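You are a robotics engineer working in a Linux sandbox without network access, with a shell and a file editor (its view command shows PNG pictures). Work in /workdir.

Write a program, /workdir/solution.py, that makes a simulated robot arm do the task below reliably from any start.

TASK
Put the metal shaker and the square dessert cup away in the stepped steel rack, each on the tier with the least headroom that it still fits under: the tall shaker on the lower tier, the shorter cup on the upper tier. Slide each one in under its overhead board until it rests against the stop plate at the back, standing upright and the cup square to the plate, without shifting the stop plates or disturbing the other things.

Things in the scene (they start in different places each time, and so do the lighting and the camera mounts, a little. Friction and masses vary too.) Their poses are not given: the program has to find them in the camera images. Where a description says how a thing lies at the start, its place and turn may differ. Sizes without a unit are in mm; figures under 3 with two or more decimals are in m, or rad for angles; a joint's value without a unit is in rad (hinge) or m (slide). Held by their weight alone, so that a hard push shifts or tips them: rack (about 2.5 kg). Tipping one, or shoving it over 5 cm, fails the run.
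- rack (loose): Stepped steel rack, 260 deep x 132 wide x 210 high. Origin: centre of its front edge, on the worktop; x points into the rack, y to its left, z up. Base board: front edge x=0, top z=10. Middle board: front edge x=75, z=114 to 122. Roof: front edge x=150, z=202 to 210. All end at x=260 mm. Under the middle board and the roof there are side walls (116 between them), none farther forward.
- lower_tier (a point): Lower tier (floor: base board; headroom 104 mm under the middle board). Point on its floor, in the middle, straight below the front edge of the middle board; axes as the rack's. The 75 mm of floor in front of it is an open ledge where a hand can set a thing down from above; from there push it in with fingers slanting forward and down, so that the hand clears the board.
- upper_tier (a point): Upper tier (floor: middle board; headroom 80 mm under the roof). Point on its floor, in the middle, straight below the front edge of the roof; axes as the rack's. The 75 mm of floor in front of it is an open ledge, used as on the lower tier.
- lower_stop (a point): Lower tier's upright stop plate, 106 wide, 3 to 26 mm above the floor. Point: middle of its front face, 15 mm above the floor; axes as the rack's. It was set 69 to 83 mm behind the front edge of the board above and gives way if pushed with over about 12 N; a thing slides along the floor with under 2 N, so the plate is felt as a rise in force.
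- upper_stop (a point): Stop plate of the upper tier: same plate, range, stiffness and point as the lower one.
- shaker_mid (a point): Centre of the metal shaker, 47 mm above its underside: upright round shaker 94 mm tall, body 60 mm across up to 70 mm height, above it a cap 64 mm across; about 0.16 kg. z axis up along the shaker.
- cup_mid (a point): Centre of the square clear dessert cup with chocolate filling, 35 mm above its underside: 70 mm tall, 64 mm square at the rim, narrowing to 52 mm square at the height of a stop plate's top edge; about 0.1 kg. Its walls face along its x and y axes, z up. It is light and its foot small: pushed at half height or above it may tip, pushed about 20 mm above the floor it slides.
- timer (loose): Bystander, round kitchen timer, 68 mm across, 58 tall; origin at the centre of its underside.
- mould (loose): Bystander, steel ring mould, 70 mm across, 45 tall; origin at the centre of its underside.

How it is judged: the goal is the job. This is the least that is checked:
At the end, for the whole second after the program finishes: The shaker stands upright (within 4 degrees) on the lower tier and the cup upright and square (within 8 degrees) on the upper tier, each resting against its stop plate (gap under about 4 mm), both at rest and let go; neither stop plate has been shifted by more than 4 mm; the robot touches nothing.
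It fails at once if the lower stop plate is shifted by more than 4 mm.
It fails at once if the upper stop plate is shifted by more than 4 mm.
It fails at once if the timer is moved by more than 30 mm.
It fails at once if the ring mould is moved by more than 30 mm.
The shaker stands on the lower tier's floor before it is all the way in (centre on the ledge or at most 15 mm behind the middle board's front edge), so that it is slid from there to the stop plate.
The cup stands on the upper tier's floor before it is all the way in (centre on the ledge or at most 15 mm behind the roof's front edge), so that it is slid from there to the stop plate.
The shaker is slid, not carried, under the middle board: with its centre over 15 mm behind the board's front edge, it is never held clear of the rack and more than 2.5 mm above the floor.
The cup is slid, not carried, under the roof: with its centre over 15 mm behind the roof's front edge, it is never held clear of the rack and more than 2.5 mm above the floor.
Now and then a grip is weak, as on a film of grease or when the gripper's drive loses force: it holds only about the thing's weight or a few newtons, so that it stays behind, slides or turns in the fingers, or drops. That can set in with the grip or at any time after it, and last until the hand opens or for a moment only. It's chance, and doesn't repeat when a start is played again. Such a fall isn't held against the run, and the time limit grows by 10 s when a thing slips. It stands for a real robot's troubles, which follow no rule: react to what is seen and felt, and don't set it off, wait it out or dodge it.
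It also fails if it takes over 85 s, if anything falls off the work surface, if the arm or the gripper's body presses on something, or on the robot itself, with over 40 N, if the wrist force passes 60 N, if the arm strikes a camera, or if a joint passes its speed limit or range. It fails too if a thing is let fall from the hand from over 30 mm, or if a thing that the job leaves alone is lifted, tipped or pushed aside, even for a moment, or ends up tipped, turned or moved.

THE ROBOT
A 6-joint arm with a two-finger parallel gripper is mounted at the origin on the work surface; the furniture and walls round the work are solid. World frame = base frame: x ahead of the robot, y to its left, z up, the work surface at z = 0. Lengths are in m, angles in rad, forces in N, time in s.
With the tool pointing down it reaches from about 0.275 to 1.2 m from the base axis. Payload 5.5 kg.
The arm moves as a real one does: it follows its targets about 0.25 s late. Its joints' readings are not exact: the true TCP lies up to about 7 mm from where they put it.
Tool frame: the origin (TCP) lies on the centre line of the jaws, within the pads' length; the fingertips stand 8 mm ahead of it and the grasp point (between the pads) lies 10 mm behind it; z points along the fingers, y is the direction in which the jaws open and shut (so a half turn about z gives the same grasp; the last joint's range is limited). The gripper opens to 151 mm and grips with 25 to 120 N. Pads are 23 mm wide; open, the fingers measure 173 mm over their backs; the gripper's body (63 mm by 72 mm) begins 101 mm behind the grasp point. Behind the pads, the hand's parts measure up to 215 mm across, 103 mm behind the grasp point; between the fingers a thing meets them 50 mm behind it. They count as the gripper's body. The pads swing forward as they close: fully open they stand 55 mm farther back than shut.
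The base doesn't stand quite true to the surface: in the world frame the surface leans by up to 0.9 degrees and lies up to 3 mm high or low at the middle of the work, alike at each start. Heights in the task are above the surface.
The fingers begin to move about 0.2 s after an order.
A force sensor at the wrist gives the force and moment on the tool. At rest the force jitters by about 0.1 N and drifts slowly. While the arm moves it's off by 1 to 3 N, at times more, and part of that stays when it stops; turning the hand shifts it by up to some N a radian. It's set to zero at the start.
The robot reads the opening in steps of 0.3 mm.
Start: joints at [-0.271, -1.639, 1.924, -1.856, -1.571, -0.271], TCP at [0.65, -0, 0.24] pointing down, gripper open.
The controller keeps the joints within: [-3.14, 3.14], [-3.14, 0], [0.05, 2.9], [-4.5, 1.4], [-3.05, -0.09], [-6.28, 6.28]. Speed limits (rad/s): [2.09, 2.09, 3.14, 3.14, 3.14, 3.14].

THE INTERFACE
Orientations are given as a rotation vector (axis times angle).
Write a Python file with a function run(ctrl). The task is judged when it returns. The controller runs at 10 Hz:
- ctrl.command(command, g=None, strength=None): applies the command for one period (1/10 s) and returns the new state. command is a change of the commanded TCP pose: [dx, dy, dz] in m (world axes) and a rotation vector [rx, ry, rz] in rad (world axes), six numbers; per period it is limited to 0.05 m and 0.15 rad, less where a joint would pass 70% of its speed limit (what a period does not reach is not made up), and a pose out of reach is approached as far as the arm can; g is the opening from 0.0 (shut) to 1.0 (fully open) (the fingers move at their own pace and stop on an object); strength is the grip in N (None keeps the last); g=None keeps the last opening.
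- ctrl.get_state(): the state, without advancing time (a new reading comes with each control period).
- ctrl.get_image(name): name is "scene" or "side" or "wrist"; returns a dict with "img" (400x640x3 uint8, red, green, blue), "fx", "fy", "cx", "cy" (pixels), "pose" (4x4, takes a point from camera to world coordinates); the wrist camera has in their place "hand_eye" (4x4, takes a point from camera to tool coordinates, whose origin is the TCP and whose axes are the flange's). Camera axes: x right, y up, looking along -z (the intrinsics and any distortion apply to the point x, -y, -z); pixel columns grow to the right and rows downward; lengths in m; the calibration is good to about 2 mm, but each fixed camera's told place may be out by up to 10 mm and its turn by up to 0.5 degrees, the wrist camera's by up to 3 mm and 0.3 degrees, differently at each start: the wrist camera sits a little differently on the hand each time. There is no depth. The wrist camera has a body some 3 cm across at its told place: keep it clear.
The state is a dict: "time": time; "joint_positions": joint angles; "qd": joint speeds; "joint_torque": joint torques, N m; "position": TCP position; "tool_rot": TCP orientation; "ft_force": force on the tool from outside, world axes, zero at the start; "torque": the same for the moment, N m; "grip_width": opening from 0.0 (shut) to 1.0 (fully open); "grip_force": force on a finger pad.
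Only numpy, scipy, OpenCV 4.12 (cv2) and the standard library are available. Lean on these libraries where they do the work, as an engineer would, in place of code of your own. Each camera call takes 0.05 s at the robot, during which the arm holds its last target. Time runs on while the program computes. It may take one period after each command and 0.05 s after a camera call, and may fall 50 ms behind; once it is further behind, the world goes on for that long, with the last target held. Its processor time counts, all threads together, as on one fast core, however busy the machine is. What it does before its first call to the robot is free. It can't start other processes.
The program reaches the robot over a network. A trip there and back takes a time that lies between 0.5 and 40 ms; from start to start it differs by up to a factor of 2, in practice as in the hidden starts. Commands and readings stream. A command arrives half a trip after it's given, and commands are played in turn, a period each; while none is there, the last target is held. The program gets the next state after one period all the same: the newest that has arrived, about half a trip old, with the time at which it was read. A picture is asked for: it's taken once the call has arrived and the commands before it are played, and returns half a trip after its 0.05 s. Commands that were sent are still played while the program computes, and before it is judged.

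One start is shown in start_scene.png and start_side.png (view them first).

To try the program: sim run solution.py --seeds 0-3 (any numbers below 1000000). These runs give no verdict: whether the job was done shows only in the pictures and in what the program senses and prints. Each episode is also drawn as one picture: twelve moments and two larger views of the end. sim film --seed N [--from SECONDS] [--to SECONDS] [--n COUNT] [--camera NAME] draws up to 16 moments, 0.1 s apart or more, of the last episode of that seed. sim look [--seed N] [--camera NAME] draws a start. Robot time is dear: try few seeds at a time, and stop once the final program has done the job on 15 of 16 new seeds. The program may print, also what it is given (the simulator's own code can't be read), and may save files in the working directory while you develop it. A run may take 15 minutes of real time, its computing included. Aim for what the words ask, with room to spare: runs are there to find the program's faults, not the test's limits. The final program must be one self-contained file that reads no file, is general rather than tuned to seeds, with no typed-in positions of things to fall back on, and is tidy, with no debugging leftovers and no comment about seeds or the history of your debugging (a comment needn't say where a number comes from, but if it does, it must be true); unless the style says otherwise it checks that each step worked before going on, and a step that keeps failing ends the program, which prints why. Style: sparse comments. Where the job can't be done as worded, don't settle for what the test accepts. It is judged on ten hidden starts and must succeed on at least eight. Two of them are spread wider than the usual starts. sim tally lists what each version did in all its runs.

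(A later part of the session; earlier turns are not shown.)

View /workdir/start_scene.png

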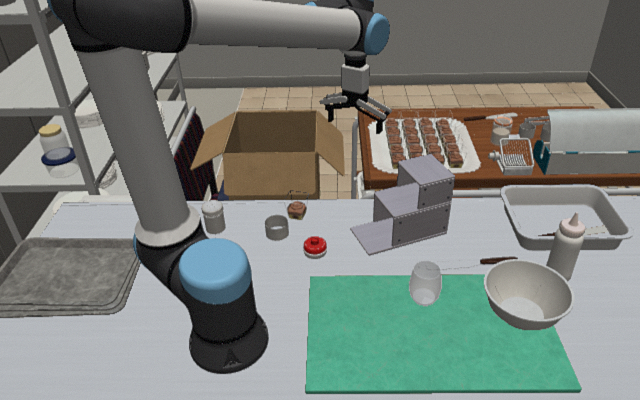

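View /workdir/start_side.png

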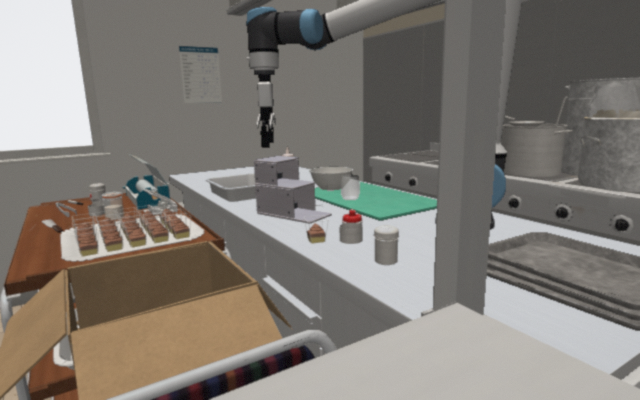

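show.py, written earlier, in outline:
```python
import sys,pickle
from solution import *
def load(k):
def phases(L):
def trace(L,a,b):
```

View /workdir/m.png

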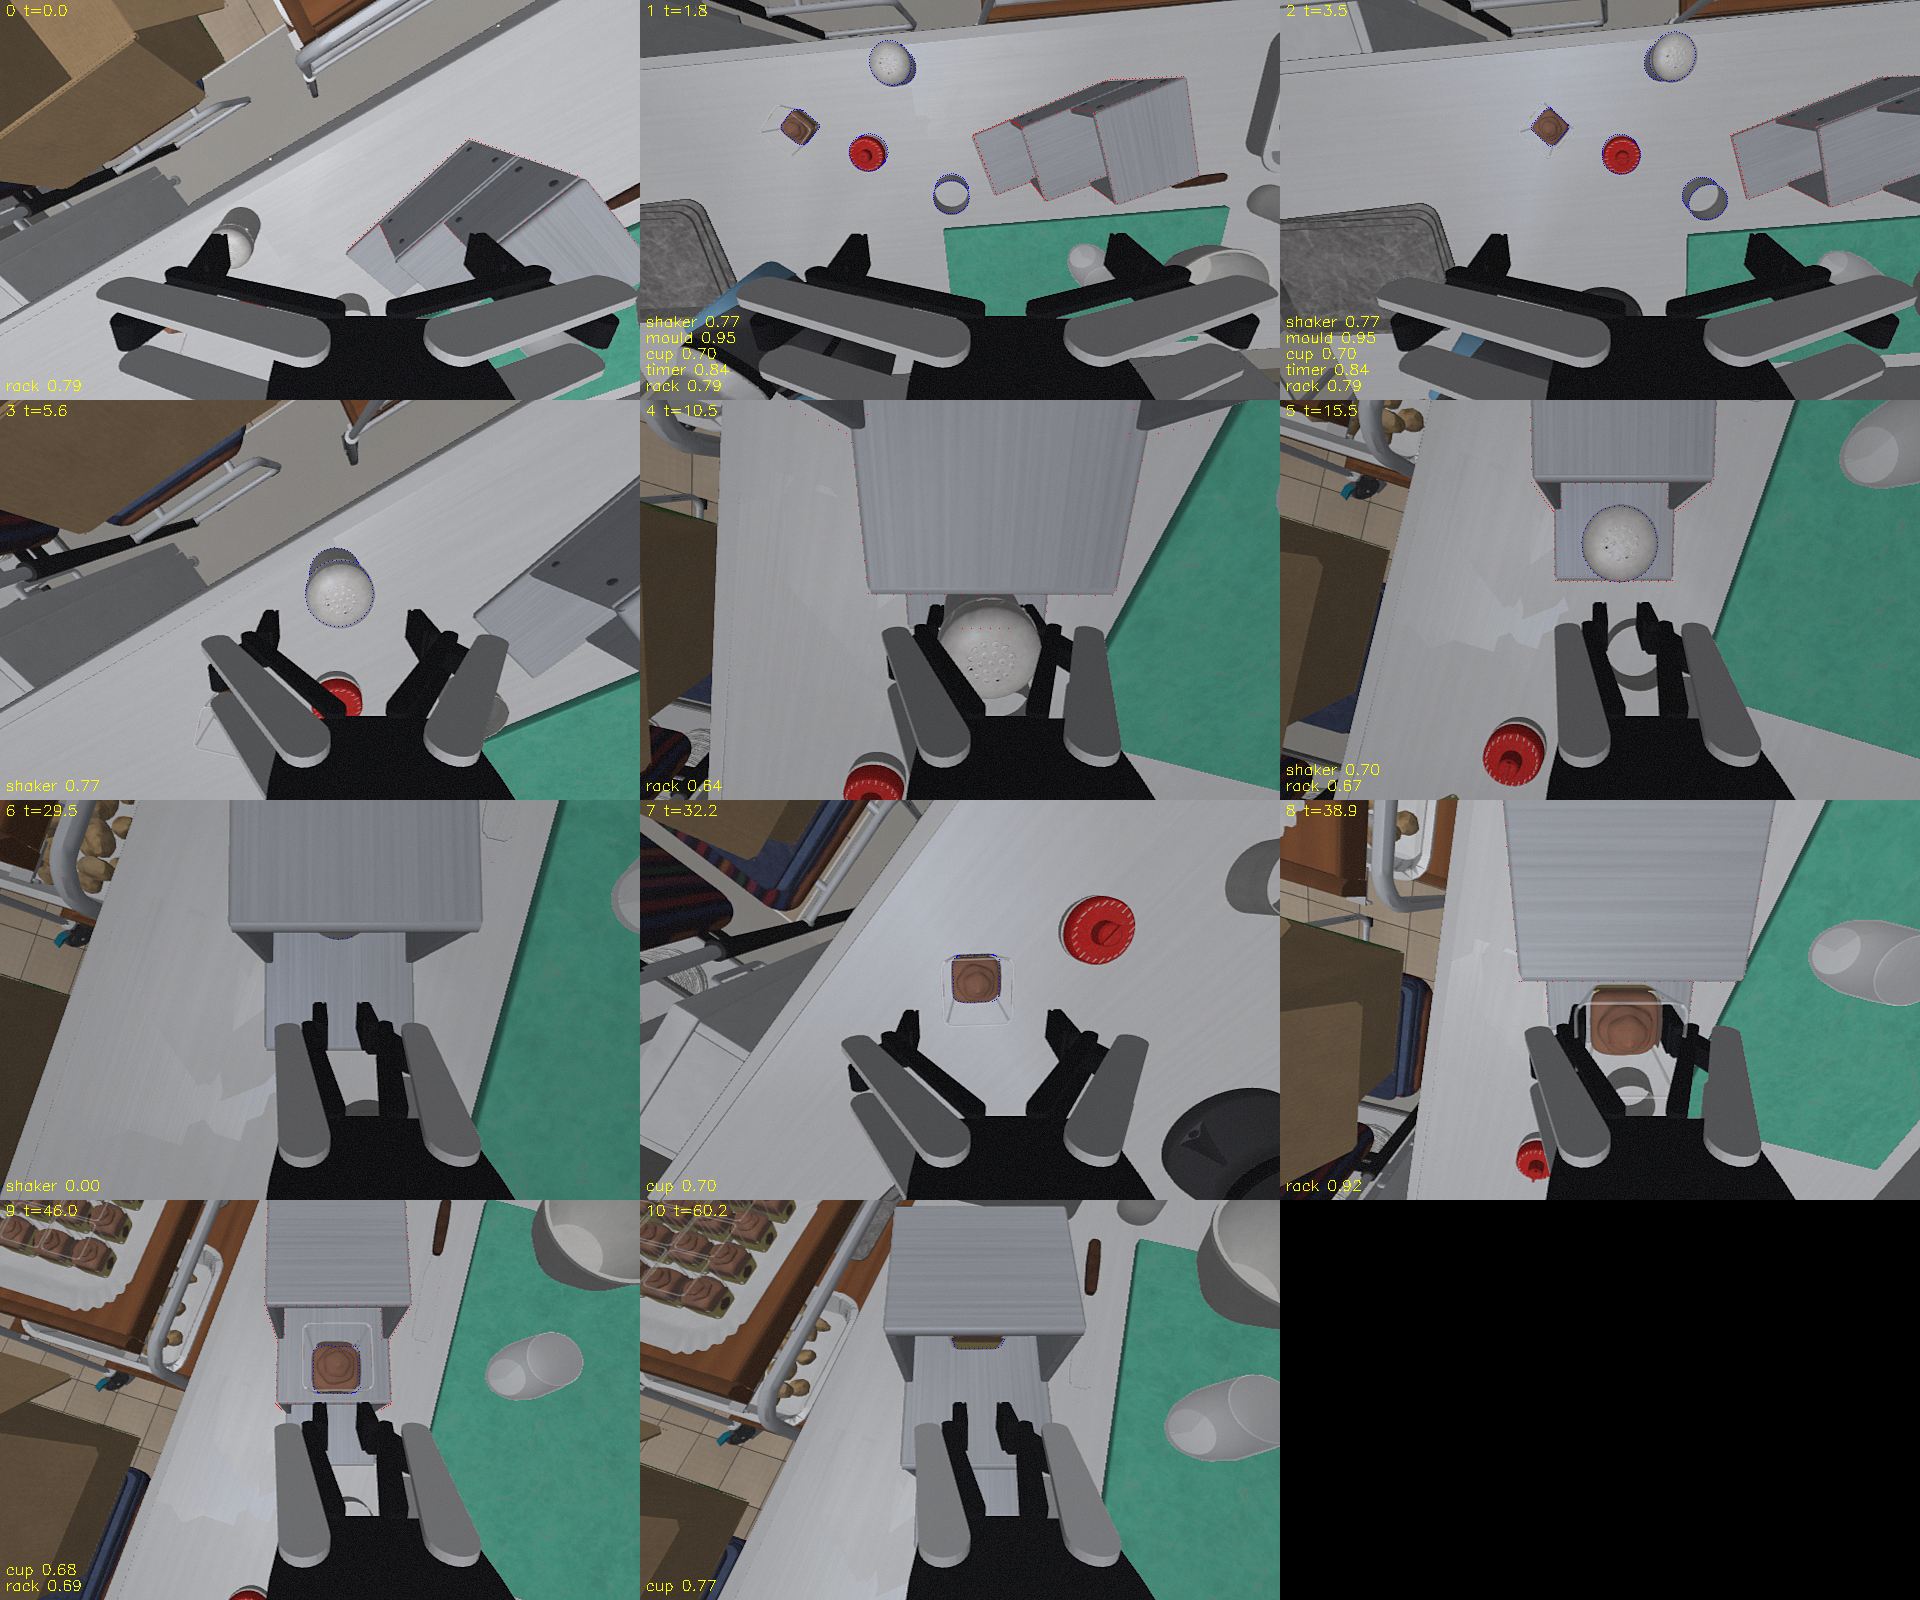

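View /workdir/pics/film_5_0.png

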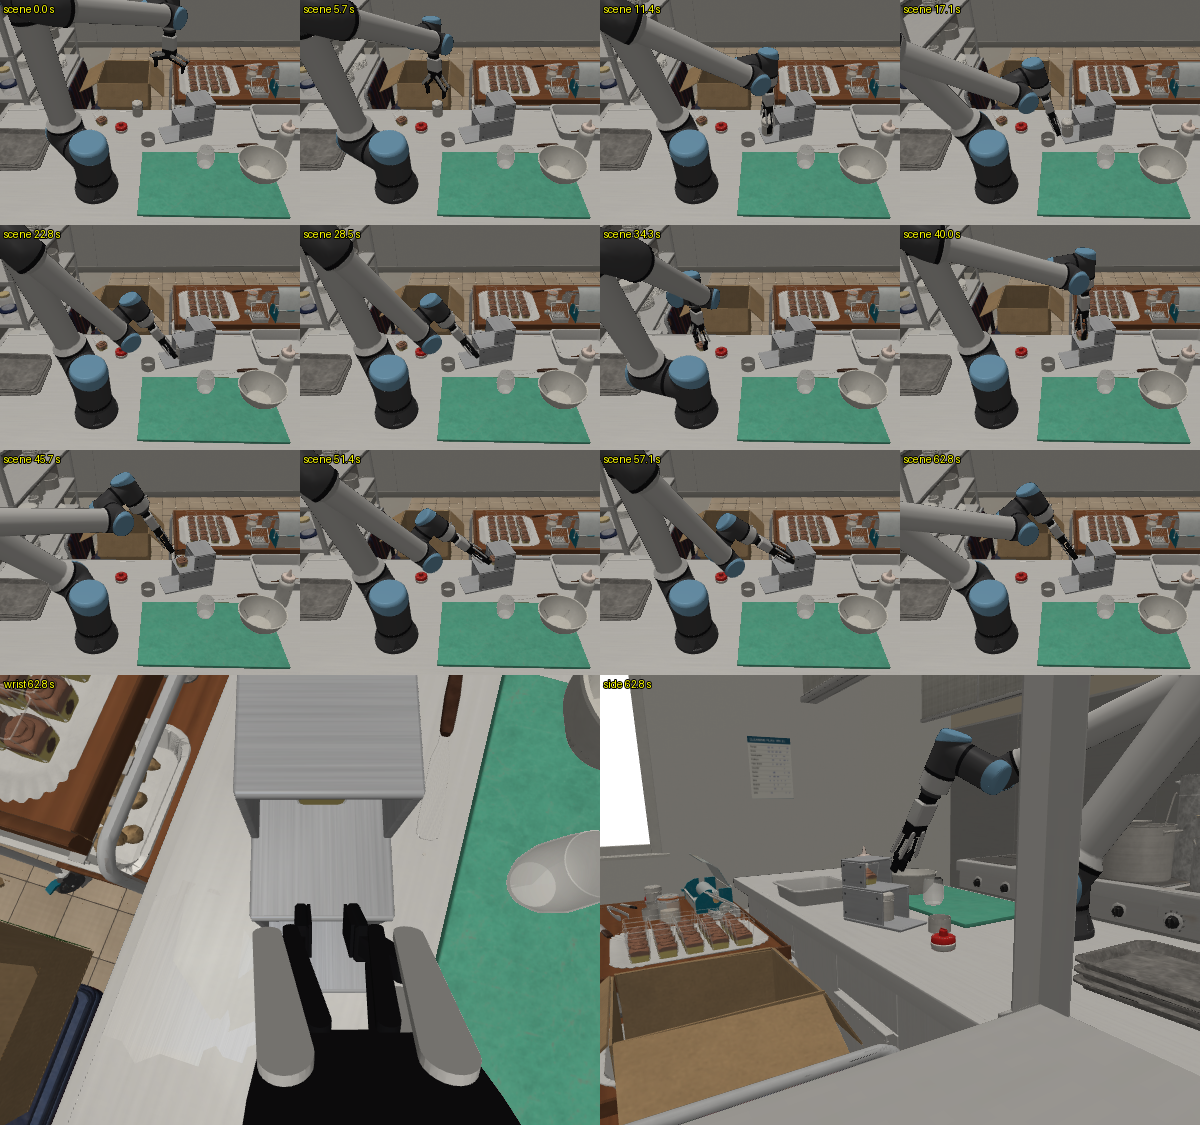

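```bash
cd /workdir; cat > t6.py <<'E'
from show import *
L=load('40555')
for n,T0,T,s,vs,rack,who in L['fits']:
    if s>.6: print(n,who,vs,T[:3,3]/MM,Rot.from_matrix(T[:3,:3]).as_euler('xyz',degrees=True),round(s,2))
def crop(i,x,y,w):
    v=L['V'][i]; k=640/w
    im=cv2.resize(L['views'][i][0]['img'][y:y+w,x:x+w,::-1],(640,640),interpolation=cv2.INTER_CUBIC)
    for n,T0,T,s,vs,rack,who in L['fits']:
        if vs==[i] and n!='fingertips':
            for u in v.project(outline(n,T,v,rack)[0]): cv2.circle(im,tuple(np.rint((u-[x,y]+.5)*k-.5).astype(int)),2,(0,0,255),-1)
            if n=='cup':
                for u in v.project(apply(T,square(64,70,2))): cv2.circle(im,tuple(np.rint((u-[x,y]+.5)*k-.5).astype(int)),3,(255,0,0),-1)
    return im
cv2.imwrite('m.png',np.vstack([np.hstack([crop(5,240,0,210),crop(9,250,40,175),crop(7,285,140,100)]),np.hstack([crop(3,290,135,100),crop(10,290,90,100),crop(8,260,160,180)])]))
trace(L,57.5,59.2);trace(L,42.2,43);trace(L,12.6,13.3)
E
python3 t6.py
```

View /workdir/m.png

```text
fingertips calibrate_camera [2] [373.36 165.75 340.83] [180.   0.  25.] 0.94
rack <genexpr> [0, 1, 2] [437.65 -78.99   1.45] [ -0.18   0.22 -42.89] 0.78
rack <genexpr> [0, 1, 2] [437.15 -79.62   0.13] [ -0.13   0.13 -42.69] 0.79
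timer best_fit [1, 2] [367.84 138.28   1.8 ] [-0.  0.  0.] 0.84
cup best_fit [1, 2] [358.76 271.42   0.54] [  0.     0.   -16.42] 0.67
cup best_fit [1, 2] [358.5  271.67   0.25] [-0.   -0.   70.89] 0.7
mould best_fit [1, 2] [359.87 -41.38   1.13] [ 0. -0. -0.] 0.95
shaker best_fit [1, 2] [535.16 143.36   2.19] [-0. -0.  0.] 0.77
shaker grasp [3] [536.07 142.15   2.24] [-0.  0. -0.] 0.77
rack refit_rack [4] [437.7 -78.6   2.5] [ -0.1    0.11 -42.8 ] 0.64
rack refit_rack [5] [437.3  -76.67   3.69] [ -0.06   0.14 -42.81] 0.67
shaker check_ledge [5] [461.82 -99.86  13.65] [ -0.06   0.14 -42.81] 0.7
cup grasp [7] [361.18 269.41   0.26] [-0.   -0.   72.38] 0.7
rack refit_rack [8] [437.94 -77.55   2.98] [ -0.03   0.17 -42.92] 0.92
rack refit_rack [9] [438.7  -77.19   3.88] [ -0.02   0.14 -42.85] 0.69
cup check_ledge [9] [ 517.32 -153.09  125.62] [ -0.02   0.14 -43.18] 0.68
cup stow [10] [ 590.78 -221.06  125.36] [ -0.02   0.14 -42.49] 0.77
57.5 stow/push [ 559.21 -191.9   145.98] w 24.0 gf 0.1 [ 0.13  0.14 -0.22] [ 1.75  1.88 -0.01]
57.6 stow/push [ 559.44 -192.12  145.99] w 24.0 gf 0.1 [-0.06  0.13 -0.2 ] [ 1.76  1.9  -0.02]
57.7 stow/push [ 559.66 -192.32  145.97] w 24.0 gf 0.1 [-0.47  0.19 -0.08] [ 1.76  1.9  -0.01]
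57.8 stow/push [ 559.87 -192.54  145.95] w 24.0 gf 0.1 [-0.13  0.01  0.18] [ 1.76  1.9  -0.01]
57.9 stow/push [ 560.1  -192.74  145.94] w 24.0 gf 0.1 [ 0.06 -0.03 -0.25] [ 1.76  1.89 -0.  ]
58.0 stow/push [ 560.33 -192.95  145.94] w 24.0 gf 0.1 [ 0.28  0.47 -0.12] [1.76 1.9  0.  ]
58.1 stow/push [ 560.54 -193.14  145.9 ] w 24.0 gf 0.1 [ 0.05  0.2  -0.05] [ 1.77  1.91 -0.01]
58.2 stow/push [ 560.76 -193.36  145.88] w 24.0 gf 0.1 [-0.27  0.15 -0.05] [ 1.77  1.9  -0.  ]
58.3 stow/push [ 560.99 -193.56  145.9 ] w 24.0 gf 0.1 [-0.44  0.14 -0.09] [ 1.77  1.92 -0.01]
58.4 stow/push [ 561.2  -193.78  145.9 ] w 24.0 gf 0.1 [-0.31  0.47  0.19] [ 1.76  1.91 -0.01]
58.5 stow/push [ 561.42 -193.96  145.88] w 24.0 gf 0.1 [-0.17  0.16 -0.1 ] [ 1.77  1.91 -0.  ]
58.6 stow/push [ 561.66 -194.15  145.9 ] w 24.0 gf 0.1 [-0.11  0.56 -0.01] [1.77 1.9  0.  ]
58.7 stow/push [ 561.88 -194.37  145.9 ] w 24.0 gf 0.1 [-0.21  0.47 -0.08] [1.77 1.91 0.01]
58.8 stow/push [ 562.05 -194.56  145.83] w 24.0 gf 0.5 [-0.7   0.98 -0.11] [1.91 2.03 0.01]
58.9 stow/push [ 562.24 -194.73  145.8 ] w 24.0 gf 1.4 [-1.89  2.53  0.44] [2.06 2.21 0.01]
59.0 stow/push [ 562.3  -194.75  145.72] w 24.0 gf 1.8 [-2.64  2.89  1.16] [2.06 2.19 0.03]
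59.1 stow/push/move [ 560.93 -193.48  145.86] w 24.0 gf 0.0 [ 0.22 -0.39 -0.09] [1.67 1.81 0.  ]
59.2 stow/push/move [ 558.18 -190.93  146.12] w 24.0 gf 0.0 [ 0.38  0.36 -0.11] [ 1.67  1.79 -0.01]
42.2 stow/carry/lower [ 516.55 -150.57  142.47] w 56.2 gf 32.9 [ 0.47  0.08 -0.99] [-0.01 -0.01  0.  ]
42.3 stow/carry/lower [ 516.54 -150.55  141.95] w 56.2 gf 32.9 [ 0.21 -0.48 -1.3 ] [-0.02 -0.   -0.01]
42.4 stow/carry/lower [ 516.55 -150.57  141.48] w 56.2 gf 32.7 [ 0.3  -0.23 -0.48] [-0.02 -0.01  0.  ]
42.5 stow/carry/lower [ 516.77 -150.72  141.25] w 56.2 gf 32.4 [-0.57  0.58  5.16] [ 0.2   0.19 -0.01]
42.6 stow/carry/lower [ 517.04 -150.88  141.17] w 56.2 gf 32.4 [-0.41  0.8   8.44] [ 0.27  0.27 -0.01]
42.7 stow/carry/lower [ 516.88 -150.81  141.31] w 56.2 gf 32.5 [ 0.53 -0.39  0.68] [-0.13 -0.09  0.01]
42.8 w/carry/lower/set_jaws [ 516.63 -150.63  141.39] w 56.2 gf 32.6 [ 0.51 -0.05 -0.38] [-0.03 -0.02 -0.  ]
42.9 w/carry/lower/set_jaws [ 516.59 -150.6   141.37] w 56.2 gf 32.6 [ 0.31  0.11 -0.18] [-0.02 -0.04 -0.  ]
12.7 stow/carry/lower [ 461.07 -100.24   44.7 ] w 58.9 gf 42.6 [ 0.03 -0.06 -1.99] [-0. -0.  0.]
12.8 stow/carry/lower [ 461.06 -100.23   44.19] w 58.9 gf 42.6 [ 0.25  0.13 -1.84] [ 0.01 -0.01 -0.  ]
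12.9 stow/carry/lower [ 461.08 -100.24   43.7 ] w 58.9 gf 42.8 [-0.45  1.06  2.36] [ 0.25  0.3  -0.03]
13.0 stow/carry/lower [ 461.43 -100.51   43.63] w 58.9 gf 43.0 [-0.57  0.66  7.03] [ 0.18  0.59 -0.03]
13.1 stow/carry/lower [ 461.3  -100.39   43.76] w 58.9 gf 42.5 [ 0.71  0.11 -1.64] [-0.01 -0.01  0.01]
13.2 w/carry/lower/set_jaws [ 461.12 -100.27   43.84] w 58.9 gf 42.6 [ 0.4   0.09 -1.55] [-0.01 -0.01 -0.  ]
13.3 w/carry/lower/set_jaws [ 461.08 -100.23   43.79] w 58.9 gf 42.6 [ 0.36 -0.   -1.85] [-0.01 -0.01 -0.  ]
```

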